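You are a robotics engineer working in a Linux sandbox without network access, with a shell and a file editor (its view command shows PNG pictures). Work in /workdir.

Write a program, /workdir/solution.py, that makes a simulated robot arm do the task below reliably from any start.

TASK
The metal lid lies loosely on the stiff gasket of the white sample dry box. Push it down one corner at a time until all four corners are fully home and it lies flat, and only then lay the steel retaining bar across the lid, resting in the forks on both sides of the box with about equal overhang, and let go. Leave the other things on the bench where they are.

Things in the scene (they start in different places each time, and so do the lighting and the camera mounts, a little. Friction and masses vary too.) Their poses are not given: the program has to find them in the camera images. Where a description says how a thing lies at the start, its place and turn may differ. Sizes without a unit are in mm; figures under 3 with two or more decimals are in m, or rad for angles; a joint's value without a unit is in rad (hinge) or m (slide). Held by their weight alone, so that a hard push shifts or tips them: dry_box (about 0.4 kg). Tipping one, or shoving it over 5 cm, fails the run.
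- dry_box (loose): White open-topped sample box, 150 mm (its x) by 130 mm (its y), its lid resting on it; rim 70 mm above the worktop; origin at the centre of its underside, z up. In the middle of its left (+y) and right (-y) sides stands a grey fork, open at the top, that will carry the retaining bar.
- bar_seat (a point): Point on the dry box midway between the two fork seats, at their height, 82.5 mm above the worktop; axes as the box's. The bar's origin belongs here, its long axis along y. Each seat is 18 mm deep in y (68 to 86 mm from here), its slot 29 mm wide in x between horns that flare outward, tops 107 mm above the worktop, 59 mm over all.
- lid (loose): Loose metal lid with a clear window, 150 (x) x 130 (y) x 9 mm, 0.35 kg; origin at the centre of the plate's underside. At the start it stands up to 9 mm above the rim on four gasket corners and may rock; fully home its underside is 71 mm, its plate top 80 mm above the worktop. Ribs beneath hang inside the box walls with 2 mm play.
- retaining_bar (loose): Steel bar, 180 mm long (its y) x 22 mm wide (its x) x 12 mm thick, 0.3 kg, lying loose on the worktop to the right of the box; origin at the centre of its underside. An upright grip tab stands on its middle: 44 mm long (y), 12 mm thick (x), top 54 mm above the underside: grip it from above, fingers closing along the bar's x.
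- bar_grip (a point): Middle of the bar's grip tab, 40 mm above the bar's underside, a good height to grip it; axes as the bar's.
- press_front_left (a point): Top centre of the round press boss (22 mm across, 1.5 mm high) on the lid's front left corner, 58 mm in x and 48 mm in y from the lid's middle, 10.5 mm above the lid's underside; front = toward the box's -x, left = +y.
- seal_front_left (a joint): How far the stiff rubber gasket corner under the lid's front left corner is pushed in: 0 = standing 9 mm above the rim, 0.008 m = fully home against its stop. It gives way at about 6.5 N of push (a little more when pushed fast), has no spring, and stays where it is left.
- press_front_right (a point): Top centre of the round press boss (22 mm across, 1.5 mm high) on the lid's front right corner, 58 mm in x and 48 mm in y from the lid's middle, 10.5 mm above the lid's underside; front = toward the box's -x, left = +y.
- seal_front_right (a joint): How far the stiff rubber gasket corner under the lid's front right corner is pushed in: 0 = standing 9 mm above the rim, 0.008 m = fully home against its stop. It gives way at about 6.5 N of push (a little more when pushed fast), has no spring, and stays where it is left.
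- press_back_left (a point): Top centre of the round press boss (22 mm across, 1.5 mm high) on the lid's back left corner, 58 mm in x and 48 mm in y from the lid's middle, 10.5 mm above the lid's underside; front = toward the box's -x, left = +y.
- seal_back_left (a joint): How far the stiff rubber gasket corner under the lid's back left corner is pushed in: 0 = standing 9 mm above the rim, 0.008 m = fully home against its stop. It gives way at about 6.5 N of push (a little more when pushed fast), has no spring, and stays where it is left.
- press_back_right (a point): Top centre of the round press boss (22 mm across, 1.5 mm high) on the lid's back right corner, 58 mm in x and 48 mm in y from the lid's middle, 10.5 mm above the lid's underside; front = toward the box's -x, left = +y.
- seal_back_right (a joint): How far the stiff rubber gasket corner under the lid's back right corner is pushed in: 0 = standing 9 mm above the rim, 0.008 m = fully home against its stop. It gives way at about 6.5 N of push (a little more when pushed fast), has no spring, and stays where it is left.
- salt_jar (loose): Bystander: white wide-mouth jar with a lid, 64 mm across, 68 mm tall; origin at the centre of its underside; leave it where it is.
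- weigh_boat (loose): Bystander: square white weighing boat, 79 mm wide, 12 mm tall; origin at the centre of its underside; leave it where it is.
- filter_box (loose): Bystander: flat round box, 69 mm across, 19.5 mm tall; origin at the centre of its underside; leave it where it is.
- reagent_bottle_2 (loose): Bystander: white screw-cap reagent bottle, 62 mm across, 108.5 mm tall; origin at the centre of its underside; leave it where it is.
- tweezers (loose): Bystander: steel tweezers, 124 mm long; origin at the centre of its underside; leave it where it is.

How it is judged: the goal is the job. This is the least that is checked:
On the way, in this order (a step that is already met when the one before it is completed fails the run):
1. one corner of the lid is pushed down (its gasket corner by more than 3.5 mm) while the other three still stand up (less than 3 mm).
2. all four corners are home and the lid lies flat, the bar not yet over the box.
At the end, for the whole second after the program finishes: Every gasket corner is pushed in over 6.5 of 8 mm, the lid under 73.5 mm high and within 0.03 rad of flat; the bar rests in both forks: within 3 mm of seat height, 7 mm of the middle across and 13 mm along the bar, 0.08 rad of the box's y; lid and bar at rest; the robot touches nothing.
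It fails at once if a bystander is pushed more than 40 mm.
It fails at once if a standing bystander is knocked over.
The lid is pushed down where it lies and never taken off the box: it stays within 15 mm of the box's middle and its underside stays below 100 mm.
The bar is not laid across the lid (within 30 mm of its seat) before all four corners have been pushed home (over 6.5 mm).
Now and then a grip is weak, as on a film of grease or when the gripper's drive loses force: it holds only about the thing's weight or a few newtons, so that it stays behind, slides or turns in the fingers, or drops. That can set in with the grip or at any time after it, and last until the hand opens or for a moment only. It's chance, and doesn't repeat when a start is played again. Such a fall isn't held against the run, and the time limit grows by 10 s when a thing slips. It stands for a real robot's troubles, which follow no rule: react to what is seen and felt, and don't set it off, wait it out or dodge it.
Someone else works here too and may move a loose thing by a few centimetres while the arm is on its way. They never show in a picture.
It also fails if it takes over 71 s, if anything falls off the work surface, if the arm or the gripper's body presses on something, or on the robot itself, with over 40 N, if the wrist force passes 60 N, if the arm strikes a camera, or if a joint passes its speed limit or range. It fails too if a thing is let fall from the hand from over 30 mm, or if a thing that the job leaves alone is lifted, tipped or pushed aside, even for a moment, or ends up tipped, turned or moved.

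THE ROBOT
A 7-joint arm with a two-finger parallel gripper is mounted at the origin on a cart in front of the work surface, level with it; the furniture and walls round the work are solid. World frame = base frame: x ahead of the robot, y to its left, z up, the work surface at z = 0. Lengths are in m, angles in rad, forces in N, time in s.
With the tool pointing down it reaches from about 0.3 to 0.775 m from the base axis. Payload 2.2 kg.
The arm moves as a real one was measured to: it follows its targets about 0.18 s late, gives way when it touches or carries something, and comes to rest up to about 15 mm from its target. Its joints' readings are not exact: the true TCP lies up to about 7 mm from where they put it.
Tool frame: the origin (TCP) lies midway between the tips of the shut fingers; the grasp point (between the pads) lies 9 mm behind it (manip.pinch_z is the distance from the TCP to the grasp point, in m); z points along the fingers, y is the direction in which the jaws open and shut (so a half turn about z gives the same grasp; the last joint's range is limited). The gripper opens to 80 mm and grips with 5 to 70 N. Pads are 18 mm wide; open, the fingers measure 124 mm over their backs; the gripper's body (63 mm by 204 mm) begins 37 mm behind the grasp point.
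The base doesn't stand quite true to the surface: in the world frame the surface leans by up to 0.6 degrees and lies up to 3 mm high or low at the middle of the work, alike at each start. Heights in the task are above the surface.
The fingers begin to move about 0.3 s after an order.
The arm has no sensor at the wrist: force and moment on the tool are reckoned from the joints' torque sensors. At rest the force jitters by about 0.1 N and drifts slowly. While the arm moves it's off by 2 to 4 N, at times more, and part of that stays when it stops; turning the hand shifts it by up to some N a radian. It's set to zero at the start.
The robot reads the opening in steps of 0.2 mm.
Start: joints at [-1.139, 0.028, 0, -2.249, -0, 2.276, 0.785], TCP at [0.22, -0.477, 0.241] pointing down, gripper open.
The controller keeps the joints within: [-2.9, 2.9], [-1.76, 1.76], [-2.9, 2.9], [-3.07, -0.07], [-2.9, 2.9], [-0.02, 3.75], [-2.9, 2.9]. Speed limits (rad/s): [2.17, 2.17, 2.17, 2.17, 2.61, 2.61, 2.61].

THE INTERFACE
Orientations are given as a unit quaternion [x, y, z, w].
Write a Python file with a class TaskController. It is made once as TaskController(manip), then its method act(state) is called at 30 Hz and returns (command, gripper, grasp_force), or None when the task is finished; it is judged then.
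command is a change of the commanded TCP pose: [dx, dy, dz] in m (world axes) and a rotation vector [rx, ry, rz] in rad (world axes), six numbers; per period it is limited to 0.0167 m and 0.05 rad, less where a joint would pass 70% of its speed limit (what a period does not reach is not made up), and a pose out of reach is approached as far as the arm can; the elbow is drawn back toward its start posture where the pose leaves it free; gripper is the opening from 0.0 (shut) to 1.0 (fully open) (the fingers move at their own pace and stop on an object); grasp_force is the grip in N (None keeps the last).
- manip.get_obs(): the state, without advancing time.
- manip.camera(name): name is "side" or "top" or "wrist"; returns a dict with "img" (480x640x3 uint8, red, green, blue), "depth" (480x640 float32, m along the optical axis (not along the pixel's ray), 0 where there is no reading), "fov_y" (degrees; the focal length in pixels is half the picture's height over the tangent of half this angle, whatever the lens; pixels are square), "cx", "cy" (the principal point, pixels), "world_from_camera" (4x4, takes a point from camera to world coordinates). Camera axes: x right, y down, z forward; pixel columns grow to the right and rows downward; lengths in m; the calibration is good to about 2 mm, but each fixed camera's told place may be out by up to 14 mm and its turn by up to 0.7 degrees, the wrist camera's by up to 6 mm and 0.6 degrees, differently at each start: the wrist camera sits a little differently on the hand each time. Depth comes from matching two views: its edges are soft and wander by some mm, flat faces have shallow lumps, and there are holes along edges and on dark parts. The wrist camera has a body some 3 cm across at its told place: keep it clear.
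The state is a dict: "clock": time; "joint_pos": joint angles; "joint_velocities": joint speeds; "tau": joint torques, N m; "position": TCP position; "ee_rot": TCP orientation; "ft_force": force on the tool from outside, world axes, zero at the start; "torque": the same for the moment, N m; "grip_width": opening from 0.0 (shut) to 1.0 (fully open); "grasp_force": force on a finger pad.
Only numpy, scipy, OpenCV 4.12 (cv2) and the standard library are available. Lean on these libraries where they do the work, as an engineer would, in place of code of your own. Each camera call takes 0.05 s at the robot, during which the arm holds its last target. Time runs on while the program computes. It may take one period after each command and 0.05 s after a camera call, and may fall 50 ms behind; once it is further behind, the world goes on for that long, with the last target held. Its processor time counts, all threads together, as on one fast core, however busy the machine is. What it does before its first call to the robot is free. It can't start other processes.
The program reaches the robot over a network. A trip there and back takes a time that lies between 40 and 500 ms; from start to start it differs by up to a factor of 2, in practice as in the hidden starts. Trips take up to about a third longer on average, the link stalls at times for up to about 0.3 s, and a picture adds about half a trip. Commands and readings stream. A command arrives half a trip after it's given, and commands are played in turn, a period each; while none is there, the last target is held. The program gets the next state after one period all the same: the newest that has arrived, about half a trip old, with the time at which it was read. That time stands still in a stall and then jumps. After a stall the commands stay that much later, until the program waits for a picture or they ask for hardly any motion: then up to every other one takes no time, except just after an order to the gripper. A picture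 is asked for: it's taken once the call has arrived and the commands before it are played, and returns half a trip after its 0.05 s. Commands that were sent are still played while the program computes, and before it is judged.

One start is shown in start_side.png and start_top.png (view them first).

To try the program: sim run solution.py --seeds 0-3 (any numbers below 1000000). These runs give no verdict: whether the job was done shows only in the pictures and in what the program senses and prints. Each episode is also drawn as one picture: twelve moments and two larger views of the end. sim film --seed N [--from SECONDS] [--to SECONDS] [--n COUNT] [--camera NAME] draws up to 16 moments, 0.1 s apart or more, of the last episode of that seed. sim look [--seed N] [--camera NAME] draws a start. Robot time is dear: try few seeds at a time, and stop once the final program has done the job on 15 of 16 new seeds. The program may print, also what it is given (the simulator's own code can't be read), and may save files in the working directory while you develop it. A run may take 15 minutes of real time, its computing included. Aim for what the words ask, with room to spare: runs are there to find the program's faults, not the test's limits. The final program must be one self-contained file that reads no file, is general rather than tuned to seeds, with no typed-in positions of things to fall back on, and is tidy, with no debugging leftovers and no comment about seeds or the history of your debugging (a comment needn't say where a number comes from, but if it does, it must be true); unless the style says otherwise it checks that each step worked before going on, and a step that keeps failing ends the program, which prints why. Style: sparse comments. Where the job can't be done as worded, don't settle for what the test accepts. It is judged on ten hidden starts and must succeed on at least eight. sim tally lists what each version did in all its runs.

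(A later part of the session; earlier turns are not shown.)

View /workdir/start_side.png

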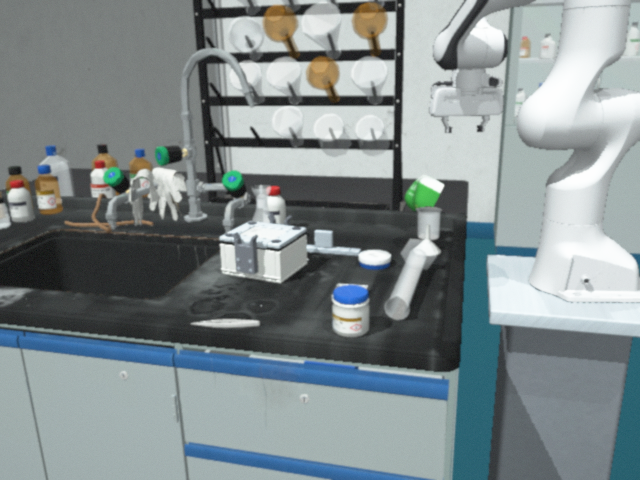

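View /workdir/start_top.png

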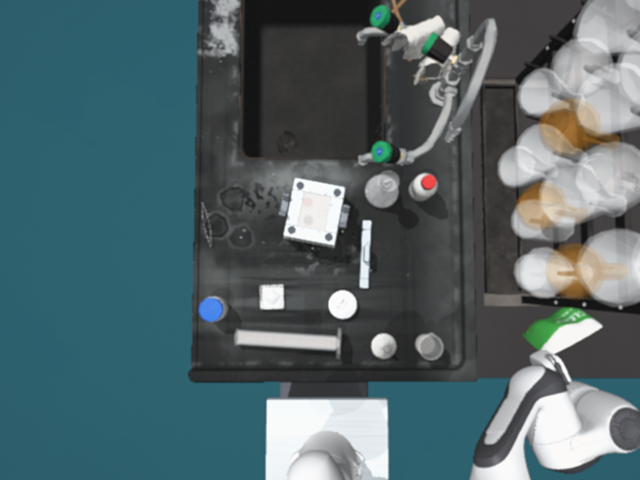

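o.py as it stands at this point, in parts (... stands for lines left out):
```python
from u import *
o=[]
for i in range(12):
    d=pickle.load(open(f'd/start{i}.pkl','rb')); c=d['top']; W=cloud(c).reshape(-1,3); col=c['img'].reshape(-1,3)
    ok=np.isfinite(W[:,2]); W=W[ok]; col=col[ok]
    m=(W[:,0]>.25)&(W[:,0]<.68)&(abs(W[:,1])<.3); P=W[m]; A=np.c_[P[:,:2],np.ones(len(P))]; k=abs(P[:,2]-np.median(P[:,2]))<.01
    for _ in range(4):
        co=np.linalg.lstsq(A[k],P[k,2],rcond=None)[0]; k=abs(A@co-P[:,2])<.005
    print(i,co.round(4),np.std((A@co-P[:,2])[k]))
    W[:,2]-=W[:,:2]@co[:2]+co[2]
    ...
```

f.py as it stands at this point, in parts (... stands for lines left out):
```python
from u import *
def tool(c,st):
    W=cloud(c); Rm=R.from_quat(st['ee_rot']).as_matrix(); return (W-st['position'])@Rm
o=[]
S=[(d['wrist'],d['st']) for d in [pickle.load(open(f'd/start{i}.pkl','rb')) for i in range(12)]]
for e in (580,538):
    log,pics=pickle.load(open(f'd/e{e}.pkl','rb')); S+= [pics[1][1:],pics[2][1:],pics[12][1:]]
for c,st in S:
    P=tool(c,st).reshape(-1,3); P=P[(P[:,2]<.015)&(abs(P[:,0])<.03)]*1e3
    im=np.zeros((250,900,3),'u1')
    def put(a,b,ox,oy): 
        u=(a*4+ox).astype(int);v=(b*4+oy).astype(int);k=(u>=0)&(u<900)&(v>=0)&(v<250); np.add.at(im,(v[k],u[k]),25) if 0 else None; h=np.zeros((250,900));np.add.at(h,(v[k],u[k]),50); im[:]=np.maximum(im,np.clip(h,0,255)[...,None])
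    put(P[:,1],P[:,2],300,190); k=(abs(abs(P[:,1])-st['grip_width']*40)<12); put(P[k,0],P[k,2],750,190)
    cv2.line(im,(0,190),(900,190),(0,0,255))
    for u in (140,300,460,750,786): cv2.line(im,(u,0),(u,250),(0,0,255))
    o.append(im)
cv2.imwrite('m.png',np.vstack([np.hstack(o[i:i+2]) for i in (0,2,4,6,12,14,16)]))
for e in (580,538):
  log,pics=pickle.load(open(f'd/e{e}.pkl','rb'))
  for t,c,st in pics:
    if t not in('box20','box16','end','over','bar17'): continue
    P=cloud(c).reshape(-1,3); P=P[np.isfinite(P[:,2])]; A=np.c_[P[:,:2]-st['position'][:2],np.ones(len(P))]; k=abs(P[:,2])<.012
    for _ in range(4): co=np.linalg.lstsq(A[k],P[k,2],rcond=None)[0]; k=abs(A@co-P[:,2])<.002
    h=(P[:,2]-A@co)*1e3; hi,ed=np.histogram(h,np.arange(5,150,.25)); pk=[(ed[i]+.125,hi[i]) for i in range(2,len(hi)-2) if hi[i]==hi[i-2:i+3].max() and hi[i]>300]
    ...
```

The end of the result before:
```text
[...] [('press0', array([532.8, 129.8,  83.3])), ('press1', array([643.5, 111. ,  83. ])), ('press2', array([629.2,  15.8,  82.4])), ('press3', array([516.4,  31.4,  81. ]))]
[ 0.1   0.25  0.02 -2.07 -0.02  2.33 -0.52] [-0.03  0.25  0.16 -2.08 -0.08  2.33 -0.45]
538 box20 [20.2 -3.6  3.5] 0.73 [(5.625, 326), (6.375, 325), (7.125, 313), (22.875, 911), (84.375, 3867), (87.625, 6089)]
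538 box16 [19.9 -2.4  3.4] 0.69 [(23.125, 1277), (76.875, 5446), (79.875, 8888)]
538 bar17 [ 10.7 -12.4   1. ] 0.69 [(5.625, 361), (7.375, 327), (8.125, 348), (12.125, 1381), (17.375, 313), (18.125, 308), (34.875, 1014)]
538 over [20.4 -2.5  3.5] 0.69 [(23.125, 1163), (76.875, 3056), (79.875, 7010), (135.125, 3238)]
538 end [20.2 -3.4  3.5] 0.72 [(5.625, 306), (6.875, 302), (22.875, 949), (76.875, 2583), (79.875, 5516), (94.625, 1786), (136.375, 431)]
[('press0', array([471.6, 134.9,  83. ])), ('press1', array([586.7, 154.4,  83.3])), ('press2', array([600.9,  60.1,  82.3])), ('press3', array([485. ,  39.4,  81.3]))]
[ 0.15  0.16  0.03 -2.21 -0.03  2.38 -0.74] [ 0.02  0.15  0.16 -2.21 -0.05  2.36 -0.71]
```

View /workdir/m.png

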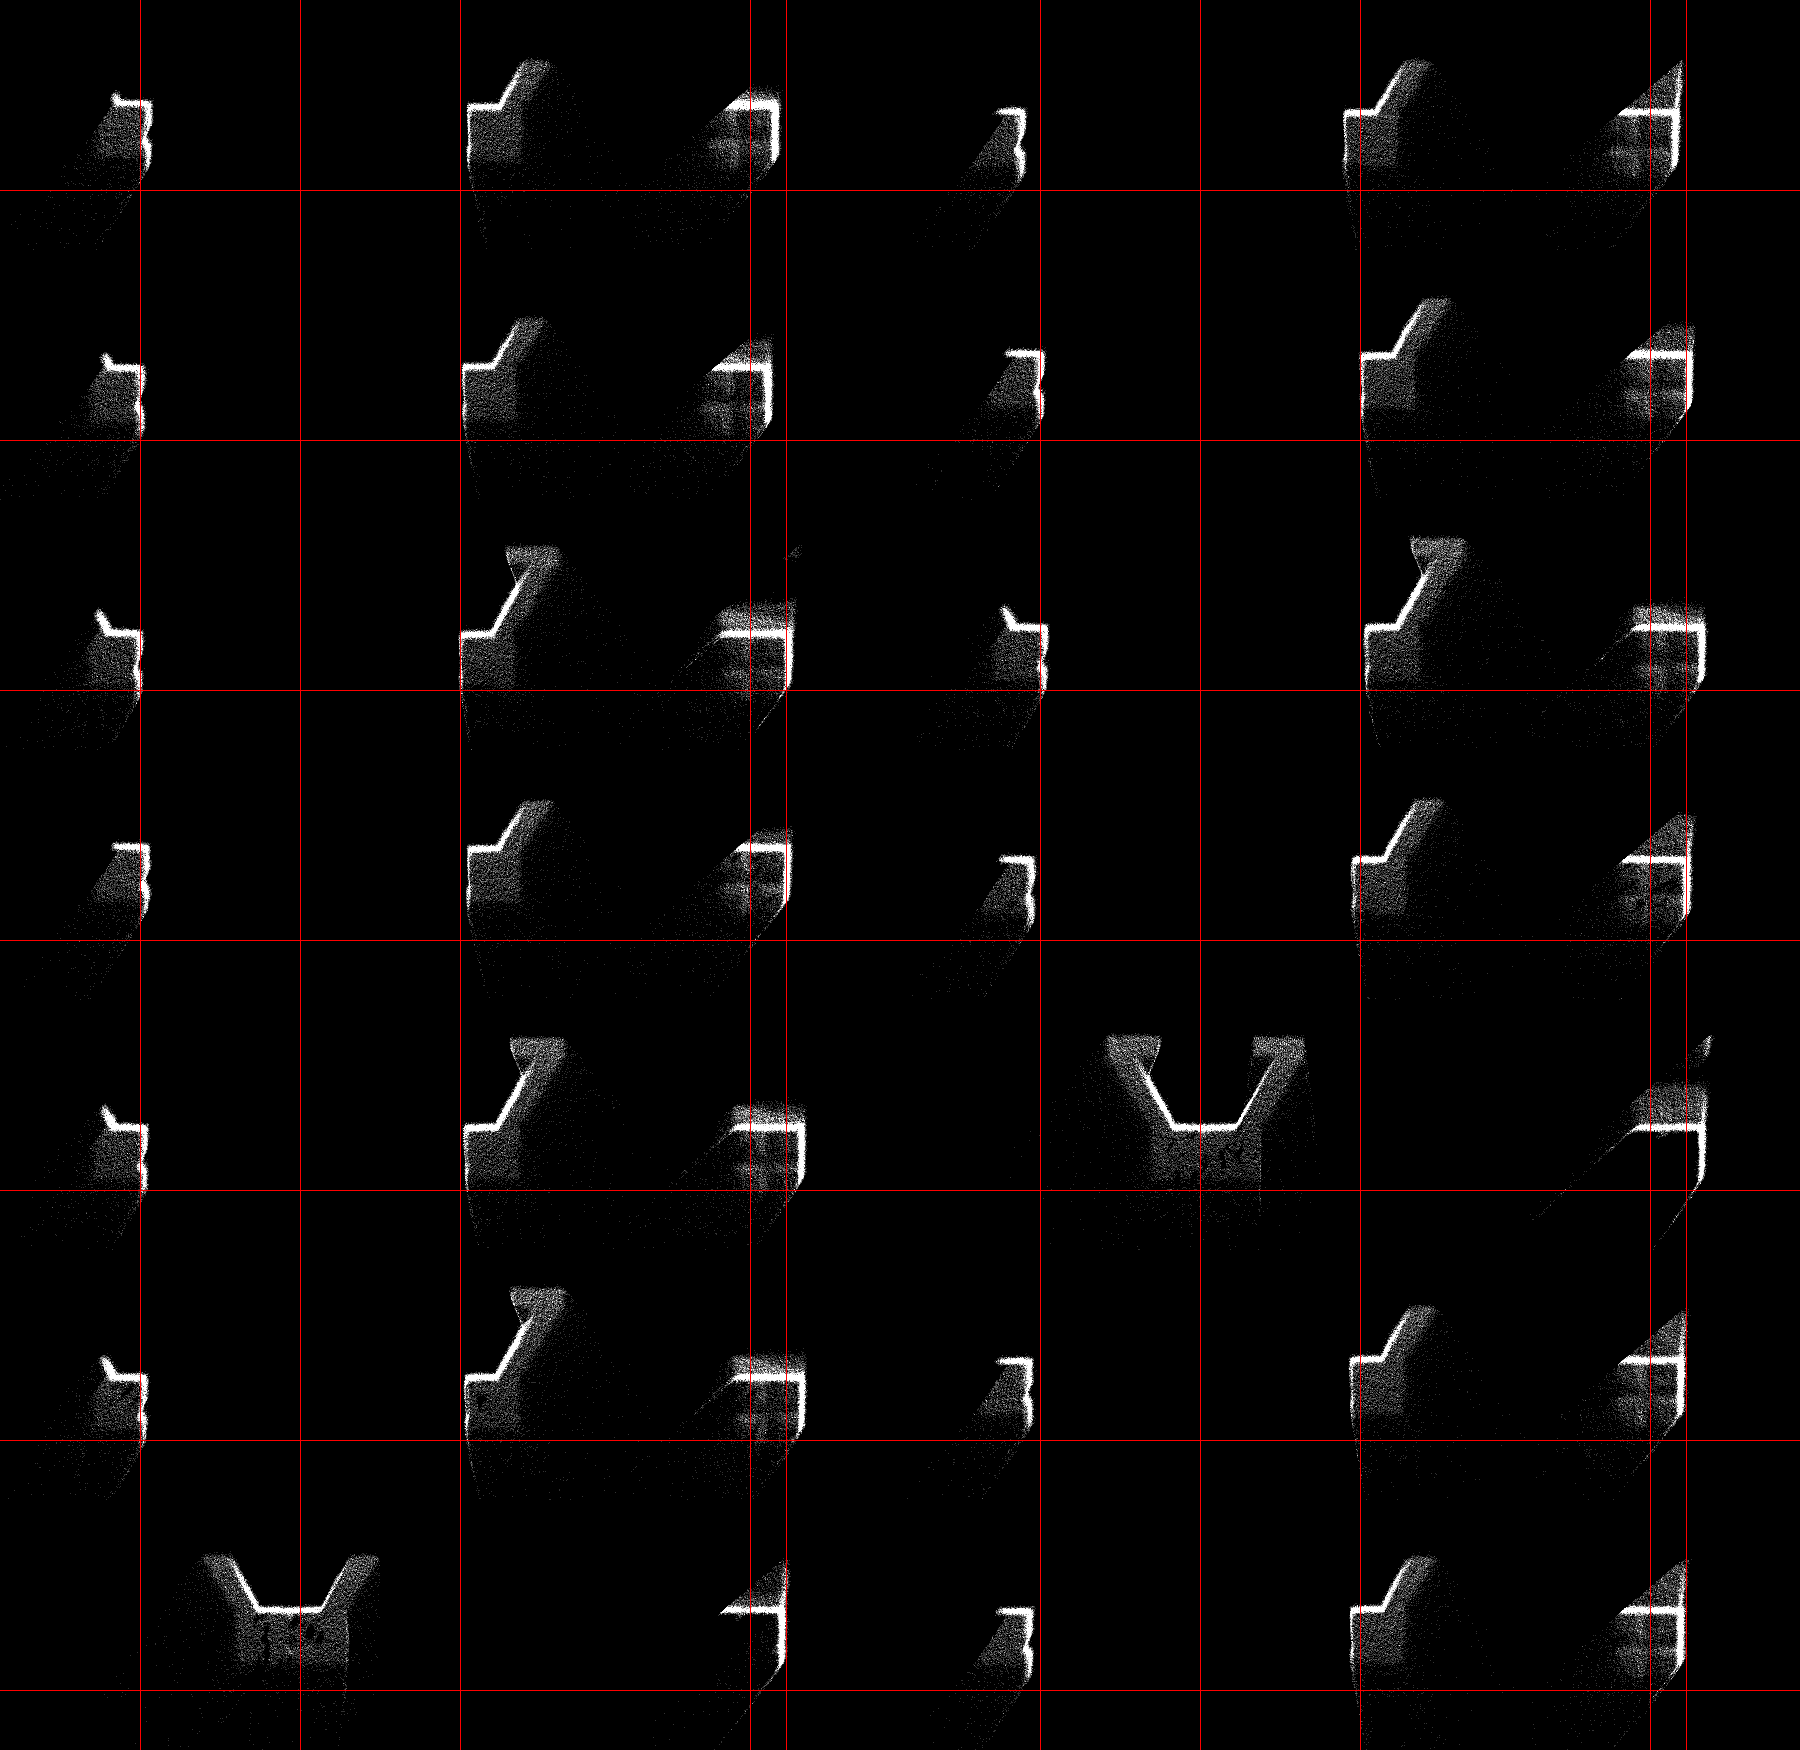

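```bash
cd /workdir; cat > solution.py <<'E'
"""Press the dry box's lid home corner by corner, then lay the retaining bar in its forks."""
from collections import deque

import cv2
import numpy as np
from scipy.optimize import least_squares
from scipy.spatial.transform import Rotation

DT = 1 / 30
LID_HALF = np.array([0.075, 0.065])
LID_HOME = 0.080
BOSS_HEIGHT = 0.0015
CORNERS = np.array([(-1, 1), (1, 1), (1, -1), (-1, -1)])
BOSSES = CORNERS * [0.058, 0.048]
SEAT_HEIGHT = 0.0825
FORK_Y = 0.077
HORN_TOP = 0.107
BAR_TOP = 0.012
TAB_TOP = 0.054
GRIP_HEIGHT = 0.040
GRIP_FORCE = 60.0
PRESS_FORCE = 15.0
PAD_FRONT, PAD_BACK = 0.0088, -0.0185

# Solids are lists of (centre, half size): the bar in its own frame, the hand in the tool frame.
BAR = [((0, 0, 0.006), (0.011, 0.090, 0.006)), ((0, 0, 0.027), (0.006, 0.022, 0.027))]
HAND = [((0, 0, -0.096), (0.032, 0.102, 0.050)),
        ((0, 0, -0.230), (0.055, 0.055, 0.120)),
        ((0.060, 0.0205, -0.108), (0.038, 0.022, 0.035))]
FINGERS = [((0, 0, -0.025), (0.011, 0.062, 0.025))]

# An arm pose is the vector (x, y, z, yaw, tilt about x, tilt about y), yaw not wrapped.
ALL_AXES = np.ones(6)
LEVEL_AXES = np.array([1, 1, 0, 1, 1, 1.0])
NO_AXES = np.zeros(6)
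UP = np.array([0, 0, 1, 0, 0, 0.0])
POINT_DOWN = Rotation.from_euler("x", np.pi)


class Failure(Exception):
    """The job cannot go on."""


class Setback(Exception):
    """This attempt went wrong, but another may work."""


def wrap(angle, period=2 * np.pi):
    return (angle + period / 2) % period - period / 2


def frame(position=(0, 0, 0), rotvec=(0, 0, 0)):
    T = np.eye(4)
    T[:3, :3] = Rotation.from_rotvec(rotvec).as_matrix()
    T[:3, 3] = position
    return T


def to_world(T, points):
    return np.asarray(points) @ T[:3, :3].T + T[:3, 3]


def to_local(T, points):
    return (np.asarray(points) - T[:3, 3]) @ T[:3, :3]


def yaw_of(T):
    return np.arctan2(T[1, 0], T[0, 0])


def turn_between(A, B):
    return Rotation.from_matrix(A[:3, :3].T @ B[:3, :3]).magnitude()


def tool_frame(pose):
    turn = Rotation.from_rotvec([pose[4], pose[5], 0]) * Rotation.from_euler("z", pose[3]) * POINT_DOWN
    return frame(pose[:3], turn.as_rotvec())


def arm_pose(T, near_yaw):
    axis = -T[:3, 2]
    tilt = np.array([-axis[1], axis[0], 0]) / np.sinc(np.arccos(min(axis[2], 1)) / np.pi)
    yaw = yaw_of(frame(rotvec=-tilt) @ T)
    return np.r_[T[:3, 3], near_yaw + wrap(yaw - near_yaw), tilt[:2]]


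def mid_yaw(position):
    """Tool yaw at which the last joint is in the middle of its range."""
    return np.arctan2(position[1], position[0]) + np.pi / 4


def wrist_allows(pose):
    return abs(pose[3] - mid_yaw(pose)) < 2.55


def at_height(pose, z):
    return np.r_[pose[:2], z, pose[3:]]


def grid(xs, ys, z=0.0):
    x, y = np.meshgrid(xs, ys, indexing="ij")
    return np.dstack([x, y, np.full_like(x, z)])


def distance(solid, points):
    """Signed distance of points to a union of boxes."""
    result = np.inf
    for centre, half in solid:
        q = np.abs(points - centre) - half
        result = np.minimum(result, np.linalg.norm(np.maximum(q, 0), axis=-1) + np.minimum(q.max(-1), 0))
    return result


def thin_out(points, voxel):
    cells = np.floor(points / voxel).astype(np.int64) @ [1, 1 << 12, 1 << 24]
    return points[np.unique(cells, return_index=True)[1]]


def plane_z(plane, points):
    return points[..., 0] * plane[0] + points[..., 1] * plane[1] + plane[2]


def fit_plane(points, plane, gates):
    """Coefficients of z = ax + by + c near a first guess, or None."""
    for gate in gates:
        near = points[np.abs(points[:, 2] - plane_z(plane, points)) < gate]
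        if len(near) < 60:
            return None
        plane = np.linalg.lstsq(np.c_[near[:, :2], np.ones(len(near))], near[:, 2], rcond=None)[0]
    return plane


def frame_on(plane, xy, yaw, height=0.0):
    xy = np.asarray(xy)[:2]
    return frame([*xy, plane_z(plane, xy) + height], [plane[1], -plane[0], 0]) @ frame(rotvec=[0, 0, yaw])


class View:
    """One depth picture with its points in the world and the worktop's plane."""

    def __init__(self, shot, camera=None, tool=None, opening=0.0):
        self.camera = shot["world_from_camera"] if camera is None else camera
        self.tool = tool
        self.focal = 240 / np.tan(np.radians(shot["fov_y"]) / 2)
        self.centre = np.array([shot["cx"], shot["cy"]])
        self.depth = shot["depth"].copy()
        step = 1 if tool is None else 2
        v, u = np.mgrid[:480:step, :640:step]
        rays = np.dstack([(u - shot["cx"]) / self.focal, (v - shot["cy"]) / self.focal, np.ones(u.shape)])
        depth = self.depth[::step, ::step]
        points = to_world(self.camera, rays * depth[..., None])
        valid = depth > 0
        if tool is not None:
            x, y, z = to_local(tool, points).transpose(2, 0, 1)
            fingers = valid & (z < 0.003) & (np.abs(x) < 0.015) & (np.abs(np.abs(y) - opening / 2 - 0.017) < 0.019)
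            fingers = cv2.dilate(fingers.astype(np.uint8), np.ones((7, 7)))
            self.depth[cv2.resize(fingers, (640, 480), interpolation=cv2.INTER_NEAREST) > 0] = 0
            jump = cv2.dilate(depth, None) - cv2.erode(np.where(valid, depth, np.float32(9)), None)
            valid &= (fingers == 0) & (jump < 0.012)
        self.points = points[valid]
        self.grey = shot["img"][::step, ::step].min(2)[valid]
        sample = self.points[::13]
        reach = np.hypot(sample[:, 0], sample[:, 1])
        sample = sample[(np.abs(sample[:, 2]) < 0.03) & (reach > 0.25) & (reach < 0.85) & (np.abs(sample[:, 1]) < 0.33)]
        self.table = None
        if len(sample):
            gates = (0.01, 0.006, 0.005) if tool is None else (0.006, 0.003, 0.002)
            self.table = fit_plane(sample, [0, 0, np.median(sample[:, 2])], gates)

    def heights(self, points):
        return points[..., 2] - plane_z(self.table, points)

    def below(self, points):
        """How far under each point the surface seen through it lies; NaN where nothing is seen."""
        local = to_local(self.camera, points)
        pixel = np.rint(local[..., :2] / local[..., 2:] * self.focal + self.centre).astype(int)
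        u, v = np.clip(pixel[..., 0], 0, 639), np.clip(pixel[..., 1], 0, 479)
        seen = np.where((u == pixel[..., 0]) & (v == pixel[..., 1]), self.depth[v, u], 0)
        return np.where(seen > 0, (seen / local[..., 2] - 1) * (self.camera[2, 3] - points[..., 2]), np.nan)


class HeightMap:
    """A view's highest points, and their brightness, on a square grid."""

    def __init__(self, view, centre, radius, cell):
        self.origin, self.cell = np.asarray(centre)[:2] - radius, cell
        self.size = int(2 * radius / cell) + 1
        index, inside = self.index(view.points)
        height = view.heights(view.points)[inside]
        order = np.argsort(height)
        rows, columns = index[inside][order].T
        self.height = np.full((self.size, self.size), -1, np.float32)
        self.grey = np.zeros_like(self.height)
        self.height[rows, columns] = np.maximum(height[order], -0.02)
        self.grey[rows, columns] = view.grey[inside][order]
        self.height, self.grey = (cv2.morphologyEx(m, cv2.MORPH_CLOSE, None) for m in (self.height, self.grey))
        self.known = self.height > -1

    def index(self, points):
        index = np.rint((points[..., :2] - self.origin) / self.cell).astype(int)
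        return index, ((index >= 0) & (index < self.size)).all(-1)

    def ridges(self, layer):
        """By how much features narrower than about 33 mm stand out."""
        disc = cv2.getStructuringElement(cv2.MORPH_ELLIPSE, (int(0.033 / self.cell) | 1,) * 2)
        return layer - cv2.dilate(cv2.erode(np.where(self.known, layer, np.float32(999)), disc), disc)


def match(layers, origin, cell, yaws):
    """Best (xy, yaw, score) for rectangles; a layer is (evidence in -1..1, half size, border)."""
    best = (None, None, -np.inf)
    for yaw in yaws:
        score = 0
        for evidence, half, border in layers:
            n = int(np.hypot(*np.add(half, border)) / cell) + 1
            axis = np.arange(-n, n + 1) * cell
            outside = (np.abs(grid(axis, axis) @ frame(rotvec=[0, 0, yaw])[:3, :2]) - half).max(-1)
            inner = np.clip(0.5 - outside / cell, 0, 1)
            kernel = 2 * inner - np.clip(0.5 - (outside - border) / cell, 0, 1)
            kernel = (kernel / np.abs(kernel).sum() / len(layers)).astype(np.float32)
            score = score + cv2.filter2D(evidence.astype(np.float32), -1, kernel, borderType=cv2.BORDER_CONSTANT)
        peak = np.unravel_index(np.argmax(score), score.shape)
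        if score[peak] > best[2]:
            best = (origin + np.array(peak) * cell, yaw, score[peak])
    return best


def vote(values, threshold, softness):
    return np.clip((values - threshold) / softness, -1, 1)


def survey(view, bench):
    """Rough frames of the lid and the bar from the overhead picture."""
    yaws = np.arange(-np.pi / 2, np.pi / 2, np.pi / 36)
    lid_like = np.minimum(vote(0.02 - np.abs(bench.height - 0.088), 0, 0.005), vote(bench.grey, 90, 30))
    raised = bench.known * vote(0.03 - np.abs(bench.height - 0.088), 0, 0.005)
    xy, yaw, score = match([(bench.known * lid_like, LID_HALF, 0.012), (raised, (0.028, 0.086), 0.0)],
                           bench.origin, bench.cell, yaws)
    if score < 0.4:
        raise Failure("the box is not in the overhead picture")
    lid = frame_on(np.zeros(3), xy, yaw, LID_HOME + 0.008)
    low = bench.known & (bench.height < 0.065)
    strip = low * vote(bench.ridges(bench.grey), 50, 30)
    tab = low * vote(bench.ridges(bench.height), 0.016, 0.008)
    xy, yaw, score = match([(strip, BAR[0][1][:2], 0.012), (tab, (0.006, 0.016), 0.0)], bench.origin, bench.cell, yaws)
    if score < 0.4:
        raise Failure("the bar is not in the overhead picture")
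    return lid, frame_on(np.zeros(3), xy, yaw)


def camera_offset(shot, tool, opening):
    """Error in the wrist camera's told place, in the tool frame, from the faces of the open pads."""
    points = to_local(tool, View(shot).points)
    x, y, z = points[(np.abs(points) < [0.02, 0.06, 0.03]).all(1)].T

    def peak(values):
        counts, edges = np.histogram(values, np.arange(-0.03, 0.03, 0.0005))
        near = np.abs(values - edges[np.argmax(np.convolve(counts, [1, 2, 1], "same"))]) < 0.0012
        if near.sum() < 50:
            raise Failure("the wrist camera does not see the fingers")
        return np.median(values[near])

    back = peak(z)
    on_pad = (z > back + 0.002) & (z < back + 0.012)
    front = peak(x[on_pad])
    inner = on_pad & (x < front - 0.002) & (y < 0)
    return np.array([front - PAD_FRONT, peak(y[inner] + opening / 2), back - PAD_BACK])


def fit_lid(view, guess, yaw_span=0.3):
    """Frame at the middle of the lid's top face, from its plane and outline; None if it is not seen."""
    points = view.points[::5]
    local = to_local(guess, points)
    points = points[(np.abs(local[:, :2]) < LID_HALF + 0.03).all(1)]
    plane = fit_plane(points, view.table + [0, 0, LID_HOME + 0.005], (0.016, 0.007, 0.004))
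    if plane is None:
        return None
    cell, axis = 0.003, np.arange(-0.141, 0.142, 0.003)
    T = frame_on(plane, guess[:2, 3], yaw_of(guess))
    gap = view.below(to_world(T, grid(axis, axis)))
    evidence = (np.abs(gap) < 0.005) * 1.0 - (gap > 0.005)
    xy, yaw, _ = match([(evidence, LID_HALF, 0.02)], axis[0], cell, np.arange(-yaw_span, yaw_span + 0.01, 0.05))
    T = T @ frame([*xy, 0], [0, 0, yaw])

    sides = [(np.array([s * LID_HALF[0], t, 0]), (s, 0, 0)) for s in (-1, 1) for t in np.arange(-0.06, 0.061, 0.003)]
    sides += [(np.array([t, s * LID_HALF[1], 0]), (0, s, 0)) for s in (-1, 1) for t in np.arange(-0.069, 0.07, 0.003)
              if abs(t) > 0.034]
    edge, normal = (np.array(part, float) for part in zip(*sides))
    across = np.arange(-0.009, 0.009, 0.0003)
    for _ in range(2):
        local = np.abs(to_local(T, points)[:, :2])
        metal = (local < LID_HALF - 0.003).all(1) & (local > [0.048, 0.040]).any(1)
        metal &= np.linalg.norm(local - BOSSES[1], axis=1) > 0.013
        plane = fit_plane(points[metal], plane, (0.006, 0.002, 0.0012))
        if plane is None:
            return None
        T = frame_on(plane, T[:2, 3], yaw_of(T))
        gap = view.below(to_world(T, edge[:, None] + across[:, None] * normal[:, None]))
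        last_on = np.where(np.abs(gap) < 0.0015, across, -1).max(1)
        first_off = np.where((gap > 0.0015) & (across > last_on[:, None]), across, 1).min(1)
        found = first_off - last_on < 0.003
        if (np.abs(normal[found, :2]).sum(0) < 3).any():
            return None
        lever = np.cross(edge, normal)[found, 2]
        A, b = np.c_[normal[found, :2], lever], (last_on + first_off)[found] / 2
        step = least_squares(lambda s: A @ s - b, np.zeros(3), lambda s: A, loss="soft_l1", f_scale=0.0005).x
        T = T @ frame([step[0], step[1], 0], [0, 0, step[2]])
    return T if np.median(np.abs(A @ step - b)) < 0.0012 else None


def fork_offset(view, lid):
    """Frame of the forks in the lid's frame: the lid has some play on the box."""
    local = to_local(lid, view.points)
    local = local[np.abs(local[:, 2] - (HORN_TOP - LID_HOME - 0.003)) < 0.004]
    middles = []
    for side in (-1, 1):
        horns = [local[(np.abs(local[:, :2] - [x, side * FORK_Y]) < [0.012, 0.013]).all(1), 0] for x in (-0.026, 0.026)]
        if min(map(len, horns)) < 15:
            return np.eye(4)
        middles.append(np.mean([np.percentile(horn, [10, 90]) for horn in horns]))
    right, left = np.clip(middles, -0.004, 0.004)
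    return frame([(left + right) / 2, 0, 0], [0, 0, (right - left) / (2 * FORK_Y)])


def refine_bar(view, T):
    """Fit the bar's solid to the points near a guess; None unless the picture bears the fit out."""
    nearby = view.points[(np.abs(to_local(T, view.points) - [0, 0, 0.03]) < [0.035, 0.12, 0.05]).all(1)]
    nearby = thin_out(nearby, 0.002)
    for gate in (0.010, 0.005, 0.0025):
        local = to_local(T, nearby)
        local = local[(distance(BAR, local) < gate) & (local[:, 2] > 0.005)]
        if len(local) < 80:
            return None
        local = local[::len(local) // 500 + 1]
        step = least_squares(lambda s: np.r_[distance(BAR, to_local(frame(s[:3], s[3:]), local)) * 1000, s[3:]],
                             np.zeros(6), x_scale=[1, 1, 1, 12, 50, 12], loss="soft_l1", f_scale=0.5,
                             ftol=1e-3, max_nfev=12).x
        T = T @ frame(step[:3], step[3:])
    along = np.arange(0.028, 0.086, 0.004)
    top = view.below(to_world(T, grid([-0.006, 0, 0.006], np.r_[-along, along], BAR_TOP)))
    beside = view.below(to_world(T, grid([-0.016, 0.016], np.r_[-along, along], BAR_TOP)))
    tab = view.below(to_world(T, grid([-0.002, 0.002], np.arange(-0.018, 0.019, 0.003), TAB_TOP - 0.005)))
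    borne_out = (np.abs(top) < 0.002).sum() >= 15 + 4 * (top > 0.003).sum()
    borne_out &= (beside > 0.003).sum() > 2 * (np.abs(beside) < 0.002).sum()
    borne_out &= (tab > 0.003).sum() <= 3
    return T if borne_out else None


def find_bar(view, near, radius=0.17):
    """Frame of the upright bar, lying on the bench or on something else; None if it is not seen."""
    local_map = HeightMap(view, near, radius, 0.003)
    ridges = local_map.ridges(local_map.height)
    layers = [(local_map.known * vote(ridges, 0.006, 0.003), BAR[0][1][:2], 0.009),
              (local_map.known * vote(ridges, 0.03, 0.01), BAR[1][1][:2], 0.006)]
    xy, yaw, _ = match(layers, local_map.origin, local_map.cell, np.arange(0, np.pi, np.pi / 36))
    T = frame_on(view.table, xy, yaw)
    x, y, z = to_local(T, view.points).T
    face = (np.abs(x) < 0.006) & (np.abs(y) > 0.03) & (np.abs(y) < 0.082)
    if face.sum() < 30:
        return None
    line = cv2.fitLine(np.c_[y, z][face].astype(np.float32) * 1000, cv2.DIST_L1, 0, 0.01, 0.01).ravel()
    slope = line[1] / line[0]
    T = T @ frame([0, 0, (line[3] - slope * line[2]) / 1000], [np.arctan(slope), 0, 0]) @ frame([0, 0, -BAR_TOP])
    return refine_bar(view, T)


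def find_held_bar(view, held):
    """The bar's frame in the tool frame, allowing for it having slid or swung between the pads."""
    points = to_local(view.tool, view.points)
    points = thin_out(points[(np.abs(points) < [0.11, 0.11, 0.08]).all(1)], 0.004)
    guesses = [frame([0, 0, slide], [0, swing, 0]) @ held
               for slide in (0, 0.007, 0.014, 0.021) for swing in (0, -0.12, 0.12, -0.25, 0.25, -0.4, 0.4)]

    def support(T):
        local = to_local(T, points)
        return ((np.abs(distance(BAR, local)) < 0.003) & (local[:, 2] > 0.005)).sum()

    bar = refine_bar(view, view.tool @ max(guesses, key=support))
    return None if bar is None else np.linalg.inv(view.tool) @ bar


def box_points(lid):
    tops = [grid(np.linspace(-0.075, 0.075, 16), np.linspace(-0.065, 0.065, 14))]
    tops += [grid(np.linspace(-0.03, 0.03, 7), [-0.086, -0.068, 0.068, 0.086], HORN_TOP - LID_HOME)]
    return to_world(lid, np.vstack([top.reshape(-1, 3) for top in tops]))


def off_box(points, lid):
    return points[(np.abs(to_local(lid, points)) > [0.092, 0.102, 0.1]).any(1)]


def off_bar(points, bar):
    return points[distance(BAR, to_local(bar, points)) > 0.016]


def clearance(parts, pose, obstacles):
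    """Room round (solid, frame in the tool frame) parts at an arm pose, up to 5 cm."""
    near = obstacles[np.hypot(*(obstacles[:, :2] - pose[:2]).T) < 0.18]
    tool = tool_frame(pose)
    return min(distance(solid, to_local(tool @ T, near)).min(initial=0.05) for solid, T in parts)


class Arm:
    """Follows a reference pose, trimming out the arm's sag and friction despite the link's delay."""

    def __init__(self, state):
        self.state = state
        self.fresh = True
        self.reference = arm_pose(self.tool(), mid_yaw(state["position"]))
        self.command = self.reference.copy()
        self.trim = np.zeros(6)
        self.sent = deque([self.command] * 45, maxlen=45)
        self.lag = 10
        self.gripper = 1.0
        self.grip_force = GRIP_FORCE
        self.watch = None

    def update(self, state):
        self.fresh = state["clock"] > self.state["clock"]
        self.state = state

    def tool(self):
        return frame(self.state["position"], Rotation.from_quat(self.state["ee_rot"]).as_rotvec())

    def pose(self):
        return arm_pose(self.tool(), self.reference[3])

    def opening(self):
        return self.state["grip_width"] * 0.08

    def lift_force(self):
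        return self.state["ft_force"][2]

    def skip(self, seconds):
        self.sent.extend([self.command] * int(seconds / DT))

    def tick(self, axes=NO_AXES):
        if self.watch:
            self.watch()
        if self.fresh and axes.any():
            played = np.mean([self.sent[-self.lag + k] for k in range(-3, 4)], axis=0)
            error = self.reference + self.trim - self.command
            error = self.reference - (self.pose() + self.command + error - played)
            slack = np.repeat([0.0003, 0.002], 3)
            limit = np.repeat([0.025, 0.08], 3)
            self.trim = np.clip(self.trim + 0.2 * axes * (error - np.clip(error, -slack, slack)), -limit, limit)
        step = self.reference + self.trim - self.command
        step /= max(1, np.linalg.norm(step[:3]) / 0.016, np.linalg.norm(step[3:]) / 0.048)
        turn = tool_frame(self.command + step)[:3, :3] @ tool_frame(self.command)[:3, :3].T
        self.command = self.command + step
        self.sent.append(self.command)
        return np.r_[step[:3], Rotation.from_matrix(turn).as_rotvec()], self.gripper, self.grip_force

    def hold(self, seconds, axes=NO_AXES):
        for _ in range(round(seconds / DT)):
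            yield self.tick(axes)

    def travel(self, *waypoints, speed=0.4):
        """Free motion through waypoints with rounded corners."""
        start, trim = self.reference, self.trim
        legs = np.diff([start, *waypoints], axis=0)
        length, turn = np.linalg.norm(legs[:, :3], axis=1), np.linalg.norm(legs[:, 3:], axis=1)
        spans = np.max([1.5 * length / speed, np.sqrt(2 * length / speed), 1.5 * turn / 1.35, np.sqrt(1.5 * turn)], 0)
        spans = np.maximum(spans, DT)
        begins = np.zeros(len(legs))
        begins[1:] = np.cumsum(spans[:-1] - 0.25 * np.minimum(spans[:-1], spans[1:]))
        total = (begins + spans).max()
        for t in np.arange(DT, total + DT, DT):
            s = np.clip((t - begins) / spans, 0, 1)
            self.reference = start + (s * s * (3 - 2 * s)) @ legs
            self.trim = trim * max(0, 1 - t / total)
            yield self.tick()

    def creep(self, goal, seconds, axes=NO_AXES, force_limit=np.inf):
        """Short move that keeps the trim; returns False if the upward force passed the limit."""
        start = self.reference
        for s in np.linspace(0, 1, max(2, round(seconds / DT) + 1))[1:]:
            if self.lift_force() > force_limit:
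                return False
            self.reference = start + s * s * (3 - 2 * s) * (goal - start)
            yield self.tick(axes)
        return True

    def rest(self):
        """Wait until the arm has caught up with the commands."""
        yield from self.hold(self.lag * DT)
        for _ in range(20):
            if self.fresh and np.abs(self.state["joint_velocities"]).max() < 0.06:
                return
            yield self.tick()

    def settle(self, tolerance, timeout=1.5):
        scale = np.array([1, 1, 0.5, 0.07, 0.05, 0.05])
        for _ in range(round(timeout / DT)):
            if self.fresh and np.abs((self.pose() - self.reference) * scale).max() < tolerance:
                return
            yield self.tick(ALL_AXES)


class TaskController:
    def __init__(self, manip):
        self.manip = manip
        self.arm = None
        self.steps = self.run()

    def act(self, state):
        if self.arm is None:
            self.arm = Arm(state)
        self.arm.update(state)
        try:
            return next(self.steps, None)
        except Failure as reason:
            print(f"Stopped: {reason}")
            return None

    def run(self):
        self.prepare()
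        yield from self.close_lid()
        yield from self.lay_bar()
        print(f"Done at {self.arm.state['clock']:.1f} s: the lid is home and the bar rests in both forks.")

    def shoot(self, name):
        before = self.arm.state["clock"]
        shot = self.manip.camera(name)
        self.arm.update(self.manip.get_obs())
        self.call_time = self.arm.state["clock"] - before
        self.arm.skip(self.call_time)
        return shot

    def look(self):
        shot = self.shoot("wrist")
        tool = shot["world_from_camera"] @ self.camera_to_tool
        camera = shot["world_from_camera"].copy()
        camera[:3, 3] -= tool[:3, :3] @ self.mount_error
        view = View(shot, camera, tool, self.arm.opening())
        if view.table is None:
            view.table = self.table
        self.table = view.table
        return view

    def prepare(self):
        top = self.shoot("top")
        wrist = self.shoot("wrist")
        self.arm.lag = int(np.clip((0.24 + self.call_time / 1.5) / DT, 9, 30))
        self.camera_to_tool = np.linalg.inv(wrist["world_from_camera"]) @ self.arm.tool()
        self.mount_error = camera_offset(wrist, self.arm.tool(), self.arm.opening())
        view = View(top)
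        if view.table is None:
            raise Failure("the worktop is not in the overhead picture")
        self.table = np.zeros(3)
        self.bench = HeightMap(view, (0.55, 0), 0.33, 0.004)
        self.lid, self.bar = survey(view, self.bench)
        points = np.c_[view.points[:, :2], view.heights(view.points)]
        x, y, z = points.T
        own_arm = (x < 0.34) & (z > 0.13)
        points = points[(z > 0.02) & (z < 0.6) & (x > 0.2) & (x < 0.95) & (np.abs(y) < 0.5) & ~own_arm]
        self.clutter = off_bar(off_box(thin_out(points, 0.006), self.lid), self.bar)

    def register(self, view):
        """Shift the overhead picture's findings to where the wrist camera sees the bench."""
        points = thin_out(off_bar(off_box(view.points[::5], self.lid), self.bar), 0.006)
        height = np.maximum(view.heights(points), -0.02)
        shifts = grid(*[np.arange(-0.028, 0.029, 0.002)] * 2).reshape(-1, 3)
        index, _ = self.bench.index(points)
        rough = cv2.morphologyEx(self.bench.height, cv2.MORPH_GRADIENT, np.ones((9, 9))) > 0.012
        telling = rough[tuple(np.clip(index, 0, self.bench.size - 1).T)]
        stride = telling.sum() // 1200 + 1
        points, height = points[telling][::stride], height[telling][::stride]
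        index, _ = self.bench.index(points - shifts[:, None])
        index = np.clip(index, 0, self.bench.size - 1)
        mapped = self.bench.height[index[..., 0], index[..., 1]]
        misfit = np.where(mapped > -1, np.minimum(np.abs(mapped - height), 0.02), 0.01)
        shift = shifts[np.argmin(misfit.sum(1) + 10 * np.linalg.norm(shifts, axis=1))]
        self.clutter = self.clutter + shift
        self.clutter[:, 2] += plane_z(view.table, self.lid[:2, 3])
        self.bar = frame(shift) @ self.bar

    def obstacles(self):
        return np.vstack([self.clutter, box_points(self.lid)])

    def go_over(self, goal, parts, floor=0.0, speed=0.4):
        """Rise as far as the things on the way demand, cross, and come down to the goal."""
        start, obstacles = self.arm.reference, self.obstacles()
        path = np.linspace(start, goal, 12)
        options = np.arange(max(start[2], goal[2], floor), 0.3, 0.01) if max(start[2], goal[2]) < 0.3 else [0.3]
        room = []
        for z in options:
            room.append(min(clearance(parts, at_height(pose, z), obstacles) for pose in path))
            if room[-1] > 0.018:
                break
        z = options[np.argmax(room)]
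        yield from self.arm.travel(at_height(start, z), at_height(goal, z), goal, speed=speed)

    def box_viewpoint(self, height):
        xy = self.lid[:2, 3]
        return np.r_[xy, height, yaw_of(self.lid) + np.pi / 2, 0, 0]

    def view_box(self):
        """Find the lid from above with the hand open."""
        for _ in range(3):
            yield from self.arm.rest()
            view = self.look()
            lid = fit_lid(view, self.lid)
            if lid is not None:
                self.lid = lid
                return view
            yield from self.arm.travel(self.arm.reference + 0.03 * UP)
        raise Failure("the wrist camera cannot find the lid")

    def close_lid(self):
        arm = self.arm
        goal = self.box_viewpoint(0.24)
        swing = -arm.reference[1] / (goal[1] - arm.reference[1]) * 0.65
        via = arm.reference + swing * (goal - arm.reference)
        via[[0, 2]] = arm.reference[0] + 0.13, 0.27
        yield from arm.travel(via, goal)
        self.register((yield from self.view_box()))
        raised = range(4)
        for _ in range(3):
            arm.gripper = 0.0
            for corner in raised:
                yield from self.press(corner)
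            arm.gripper = 1.0
            yield from self.go_over(self.box_viewpoint(0.19), [(HAND, np.eye(4))])
            view = yield from self.view_box()
            standing = view.heights(to_world(self.lid, np.c_[CORNERS * LID_HALF, np.zeros(4)])) - LID_HOME
            raised = [corner for corner in np.argsort(-standing) if standing[corner] > 0.001]
            if not raised:
                self.forks = fork_offset(view, self.lid)
                return
            print(f"Lid corners still stand {np.round(standing * 1000, 1)} mm high; pressing again.")
        raise Failure("the lid does not go home")

    def boss(self, corner):
        return to_world(self.lid, [*BOSSES[corner], BOSS_HEIGHT])

    def press_pose(self, corner):
        """Tool pose on a boss that is home, turned so that the hand keeps clear of the clutter."""
        xy = self.boss(corner)[:2]
        z = plane_z(self.table, xy) + LID_HOME + BOSS_HEIGHT
        yaw = self.arm.reference[3]
        poses = [np.r_[xy, z, yaw + turn, 0, 0] for turn in np.arange(-10, 11) * np.pi / 12]
        rooms = [(min(clearance([(HAND, np.eye(4))], pose, self.clutter), 0.025), pose)
                 for pose in poses if wrist_allows(pose)]
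        room, pose = max(rooms, key=lambda option: option[0] - 0.004 * abs(option[1][3] - yaw))
        if room < 0.002:
            raise Failure("there is no room for the hand over a corner of the lid")
        return pose

    def press(self, corner):
        arm = self.arm
        for _ in range(3):
            home = self.press_pose(corner)
            yield from self.go_over(home + 0.037 * UP, [(HAND, np.eye(4))])
            yield from arm.hold(arm.lag * DT * 0.7)
            yield from arm.hold(0.3, ALL_AXES)
            lid = fit_lid(self.look(), self.lid, yaw_span=0.15)
            if lid is None:
                yield from self.go_over(self.box_viewpoint(0.2), [(HAND, np.eye(4))])
                yield from self.view_box()
                continue
            self.lid = lid
            boss = self.boss(corner)
            if np.linalg.norm(boss[:2] - home[:2]) < 0.01:
                break
        else:
            raise Failure("cannot line up over a corner of the lid")
        home[:3] = *boss[:2], plane_z(self.table, boss) + LID_HOME + BOSS_HEIGHT
        yield from arm.creep(at_height(home, boss[2] + 0.007), 0.5, LEVEL_AXES)
        yield from arm.settle(0.0025, timeout=1.0)
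        idle = arm.lift_force()
        # The arm is a soft spring that also bends outward under load, so aim below and inward.
        push = np.r_[-0.15 * home[:2] / np.linalg.norm(home[:2]), -1, 0, 0, 0]
        yield from arm.creep(home + 0.03 * push, 1.0, force_limit=idle + 24)
        for _ in range(3):
            yield from arm.rest()
            if arm.lift_force() - idle > PRESS_FORCE:
                break
            yield from arm.creep(arm.reference + 0.007 * push, 0.2)
        yield from arm.creep(home + 0.01 * UP, 0.35)

    def seat(self):
        forks = self.lid @ self.forks
        return forks @ frame([0, 0, SEAT_HEIGHT - LID_HOME])

    def seat_error(self, bar):
        """Whether the bar lies in both forks, as a share of what is allowed."""
        ends = to_local(self.seat(), to_world(bar, [(0, -FORK_Y, 0), (0, FORK_Y, 0)]))
        return max(np.abs(ends[:, 0]).max() / 0.006, abs(ends[:, 1].mean()) / 0.008, np.abs(ends[:, 2]).max() / 0.002)

    def lay_bar(self):
        arm = self.arm
        for _ in range(5):
            try:
                held = yield from self.pick()
                yield from self.place(held)
            except Setback as reason:
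                print(f"At {arm.state['clock']:.1f} s: {reason}.")
            arm.watch = None
            arm.gripper = 1.0
            yield from self.find_released_bar()
            if self.seat_error(self.bar) < 1:
                return
        raise Failure("the bar could not be laid in the forks")

    def find_released_bar(self):
        arm = self.arm
        here = arm.reference
        yield from arm.travel(at_height(here, max(here[2], 0.2)))
        spots = [None, here[:2], self.bar[:2, 3], self.lid[:2, 3]]
        for spot in spots:
            if spot is not None:
                yield from self.go_over(np.r_[spot, 0.27, np.pi / 2, 0, 0], [(HAND + FINGERS, np.eye(4))])
            yield from arm.rest()
            view = self.look()
            bar = find_bar(view, arm.reference, radius=0.21)
            if bar is not None:
                self.bar = bar
                if np.linalg.norm(bar[:2, 3] - self.lid[:2, 3]) < 0.05:
                    lid = fit_lid(view, self.lid)
                    self.lid = self.lid if lid is None else lid
                return
        raise Failure("the bar is not to be found standing upright")

    def grasp_pose(self, obstacles):
        """Grip across the tab if the hand fits there, else on the tab's ends."""
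        options = []
        for quarter in range(4):
            endwise = quarter % 2 == 0
            for along in (0,) if endwise else (0, -0.008, 0.008):
                grip = frame([0, along, GRIP_HEIGHT - self.manip.pinch_z], [0, 0, quarter * np.pi / 2])
                tool = self.bar @ grip @ frame(rotvec=[np.pi, 0, 0])
                pose = arm_pose(tool, mid_yaw(tool[:2, 3]))
                if wrist_allows(pose):
                    room = clearance([(HAND + FINGERS, np.eye(4))], pose, obstacles)
                    merit = min(room, 0.02) - 0.011 * endwise - 0.5 * abs(along)
                    options.append((merit - 0.001 * abs(pose[3] - self.arm.reference[3]), room, pose))
        return max(options, key=lambda option: option[0])[1:]

    def pick(self):
        """Grip and lift the bar; returns its frame in the tool frame."""
        arm = self.arm
        hand = [(HAND + FINGERS, np.eye(4))]
        _, grasp = self.grasp_pose(self.obstacles())
        if np.linalg.norm(grasp[:2] - arm.reference[:2]) > 0.05:
            yield from self.go_over(at_height(grasp, max(0.17, grasp[2] + 0.07)), hand)
        for _ in range(5):
            yield from arm.rest()
            view = self.look()
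            bar = find_bar(view, self.bar[:2, 3])
            if bar is None:
                raise Setback("the bar is not where it was")
            self.bar = bar
            seen = thin_out(view.points[view.heights(view.points) > 0.02], 0.006)
            room, grasp = self.grasp_pose(np.vstack([self.obstacles(), off_bar(seen, bar)]))
            if room < 0.002:
                raise Failure("there is no room for the hand round the bar")
            hover = grasp + 0.04 * UP
            offset = np.abs(hover - arm.reference)
            if offset[:3].max() < 0.008 and offset[3] < 0.1:
                break
            if offset[:2].max() < 0.015 and offset[3] < 0.15:
                yield from arm.travel(at_height(hover, (hover[2] + 2 * arm.reference[2]) / 3), hover)
            else:
                yield from self.go_over(hover, hand)
            yield from arm.hold(arm.lag * DT * 0.7)
            yield from arm.hold(0.2, ALL_AXES)
        else:
            raise Setback("could not line up over the bar")
        idle = arm.lift_force()
        if not (yield from arm.creep(grasp, 0.8, LEVEL_AXES, force_limit=idle + 10)):
            raise Setback("the hand met something on the way to the tab")
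        yield from arm.settle(0.0015, timeout=1.2)
        bar = refine_bar(self.look(), self.bar)
        if bar is None or np.linalg.norm(bar[:3, 3] - self.bar[:3, 3]) > 0.005:
            raise Setback("the bar was moved")
        arm.gripper = 0.0
        for _ in range(75):
            yield arm.tick()
            if arm.state["grasp_force"] > 0.5 * GRIP_FORCE:
                break
        held = np.linalg.inv(arm.tool()) @ bar
        width = 0.044 if abs(held[1, 1]) > 0.7 else 0.012
        if abs(arm.opening() - width) > 0.004 or arm.state["grasp_force"] < 0.5 * GRIP_FORCE:
            yield from self.release()
            raise Setback("the fingers did not close firmly on the tab")

        def still_holding():
            if arm.opening() < width - 0.005:
                raise Setback("the bar slipped out of the fingers")

        arm.watch = still_holding
        yield from arm.creep(grasp + 0.03 * UP, 0.5)
        yield from arm.rest()
        lifted = find_held_bar(self.look(), held)
        if lifted is None or abs(lifted[2, 3] - held[2, 3]) > 0.003 or turn_between(lifted, held) > 0.1:
            yield from arm.creep(grasp, 0.7, force_limit=idle + 8)
            yield from arm.rest()
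            yield from self.release()
            raise Setback("the bar moved in the fingers on lifting")
        return lifted

    def release(self):
        arm = self.arm
        arm.watch = None
        arm.gripper = 1.0
        target = arm.opening() + 0.016
        for _ in range(60):
            yield arm.tick()
            if arm.opening() > min(target, 0.075):
                return
        raise Failure("the gripper does not open")

    def seating_poses(self, held):
        tools = [self.seat() @ frame(rotvec=[0, 0, turn]) @ np.linalg.inv(held) for turn in (0, np.pi)]
        return [arm_pose(tool, mid_yaw(tool[:2, 3])) for tool in tools]

    def place(self, held):
        arm = self.arm

        def merit(pose):
            room = clearance([(HAND, np.eye(4))], pose, self.clutter)
            return min(room, 0.02) - 0.002 * abs(pose[3] - arm.reference[3])

        seated = max(filter(wrist_allows, self.seating_poses(held)), key=merit)
        above_horns = HORN_TOP - SEAT_HEIGHT + 0.007
        yield from self.go_over(seated + (above_horns + 0.018) * UP, [(HAND, np.eye(4)), (BAR, held)], speed=0.3)
        yield from arm.hold(arm.lag * DT * 0.7)
        yield from arm.hold(0.3, ALL_AXES)
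        for _ in range(5):
            view = self.look()
            lid = fit_lid(view, self.lid)
            if lid is None:
                yield from arm.travel(arm.reference + 0.02 * UP)
                yield from arm.rest()
                continue
            self.lid = lid
            now = find_held_bar(view, held)
            if now is None or turn_between(now, held) > 0.2:
                # A swung bar is levelled by the forks as it comes down on them.
                arm.grip_force = 10.0
            else:
                held = now
            seated = min(self.seating_poses(held), key=lambda pose: abs(pose[3] - arm.reference[3]))
            hover = seated + above_horns * UP
            offset = np.abs(hover - arm.reference)
            if offset[:3].max() < 0.004 and offset[3:].max() < 0.04:
                break
            if offset[:2].max() > 0.012:
                yield from arm.creep(at_height(hover, max(hover[2], arm.reference[2])), 0.6)
            yield from arm.creep(hover, 0.5, LEVEL_AXES)
            yield from arm.settle(0.0015, timeout=1.0)
        else:
            if lid is None:
                raise Failure("the box is not to be seen under the bar")
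        idle = arm.lift_force()
        yield from arm.creep(seated + 0.008 * UP, 0.8, LEVEL_AXES, force_limit=idle + 10)
        yield from arm.creep(seated - 0.012 * UP, 0.6, force_limit=idle + 10)
        yield from arm.rest()
        yield from self.release()
        arm.grip_force = GRIP_FORCE
E
cat > t0.py <<'E'
import pickle,time,numpy as np
from solution import *
np.set_printoptions(precision=1,suppress=True,linewidth=150)
def s(T): return None if T is None else (T[:3,3]*1e3, Rotation.from_matrix(T[:3,:3]).as_euler('xyz')*1e3)
for i in range(12):
    d=pickle.load(open(f'd/start{i}.pkl','rb')); t=time.process_time()
    v=View(d['top']); b=HeightMap(v,(.55,0),.33,.004); lid,bar=survey(v,b); a=Arm(d['st'])
    print(i,s(lid),s(bar),camera_offset(d['wrist'],a.tool(),a.opening())*1e3,round(time.process_time()-t,2))
for e in (580,538):
    log,pics=pickle.load(open(f'd/e{e}.pkl','rb'))
    class M:
        pinch_z=.0088
        def camera(s,n): return pics[s.i][1]
        def get_obs(s): s.i+=1; return pics[s.i-1][2]
    m=M(); m.i=0; c=TaskController(m); c.arm=Arm(pics[0][2]); c.prepare(); print('top',s(c.lid),s(c.bar),c.mount_error*1e3)
    for i,(tag,_,_) in enumerate(pics):
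        if i<2 or tag in('overtop','overside'): continue
        m.i=i; t=time.process_time(); v=c.look(); t1=time.process_time()
        if tag[:3] in('box','hov','pre','ove','sea','end'):
            lid=fit_lid(v,c.lid); print(tag,'lid',s(lid),round(t1-t,3),round(time.process_time()-t1,3))
            if lid is not None: c.lid=lid
            if tag in('box20','box16','end'): print('   forks',s(fork_offset(v,lid)),v.heights(to_world(lid,np.c_[CORNERS*LID_HALF,np.zeros(4)]))*1e3)
            if tag=='box20': b=c.bar; t1=time.process_time(); c.register(v); print('   shift',(c.bar-b)[:3,3]*1e3,time.process_time()-t1)
        t1=time.process_time()
        if tag[:3] in('bar','gri','end'):
            b=find_bar(v,v.tool[:2,3]); print(tag,'bar',s(b),round(time.process_time()-t1,3))
            if b is not None: held=np.linalg.inv(v.tool)@b
        if tag in('lift','over','seated'): print(tag,'held',s(find_held_bar(v,held)),round(time.process_time()-t1,3))
E
OMP_NUM_THREADS=1 OPENBLAS_NUM_THREADS=1 python3 t0.py
```

```text
0 (array([556., 158.,  88.]), array([   0. ,    0. , -261.8])) (array([ 548., -110.,    0.]), array([ 0. ,  0. , 87.3])) [-2.5  1.7 -2.8] 0.46
1 (array([620.,  98.,  88.]), array([  0. ,   0. , 261.8])) (array([ 572., -126.,    0.]), array([    0. ,     0. , -1483.5])) [-2.5 -4.9 -0.9] 0.44
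2 (array([564.,   6.,  88.]), array([   0. ,    0. , -261.8])) (array([ 460., -194.,    0.]), array([    0. ,     0. , -1047.2])) [-4.3 -0.1  0.3] 0.4
3 (array([620.,  22.,  88.]), array([ 0.,  0., -0.])) (array([ 428., -194.,    0.]), array([  0. ,   0. , 261.8])) [ 0.9 -0.3 -2.8] 0.4
4 (array([636., -10.,  88.]), array([   0. ,    0. , -261.8])) (array([ 488., -234.,    0.]), array([   0.,    0., 1309.])) [ 0.8 -0.5  4.3] 0.37
5 (array([584.,  74.,  88.]), array([   0. ,    0. , -174.5])) (array([ 548., -162.,    0.]), array([   0. ,    0. , -174.5])) [4.1 0.7 2.8] 0.38
6 (array([500., 134.,  88.]), array([  0. ,   0. , -87.3])) (array([ 492., -254.,    0.]), array([    0. ,     0. , -1047.2])) [ 0.5  1.3 -4.5] 0.33
7 (array([580., 150.,  88.]), array([   0. ,    0. , -174.5])) (array([ 488., -186.,    0.]), array([    0.,     0., -1309.])) [ 0.3 -2.4 -1.6] 0.39
8 (array([540.,  98.,  88.]), array([  0. ,   0. , 174.5])) (array([ 452., -198.,    0.]), array([   0. ,    0. , -436.3])) [-1.1 -2.9 -1.4] 0.39
9 (array([620.,  18.,  88.]), array([  0. ,   0. , 174.5])) (array([ 520., -162.,    0.]), array([ 0. ,  0. , 87.3])) [ 0.2  1.9 -1.9] 0.41
10 (array([556.,  94.,  88.]), array([   0. ,    0. , -261.8])) (array([556., -94.,   0.]), array([  0. ,   0. , 349.1])) [-3.6 -4.2  2.3] 0.38
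11 (array([528.,  70.,  88.]), array([   0. ,    0. , -261.8])) (array([ 408., -126.,    0.]), array([ 0.,  0., -0.])) [-4.7  0.6  1.6] 0.39
top (array([584.,  74.,  88.]), array([   0. ,    0. , -174.5])) (array([ 548., -162.,    0.]), array([   0. ,    0. , -174.5])) [4.1 0.7 2.8]
box20 lid None 0.014 0.042
Traceback (most recent call last):
  File "/workdir/t0.py", line 22, in <module>
    if tag in('box20','box16','end'): print('   forks',s(fork_offset(v,lid)),v.heights(to_world(lid,np.c_[CORNERS*LID_HALF,np.zeros(4)]))*1e3)
                                                         ~~~~~~~~~~~^^^^^^^
  File "/workdir/solution.py", line 313, in fork_offset
    local = to_local(lid, view.points)
  File "/workdir/solution.py", line 64, in to_local
    return (np.asarray(points) - T[:3, 3]) @ T[:3, :3]
                                 ~^^^^^^^
TypeError: 'NoneType' object is not subscriptable
```

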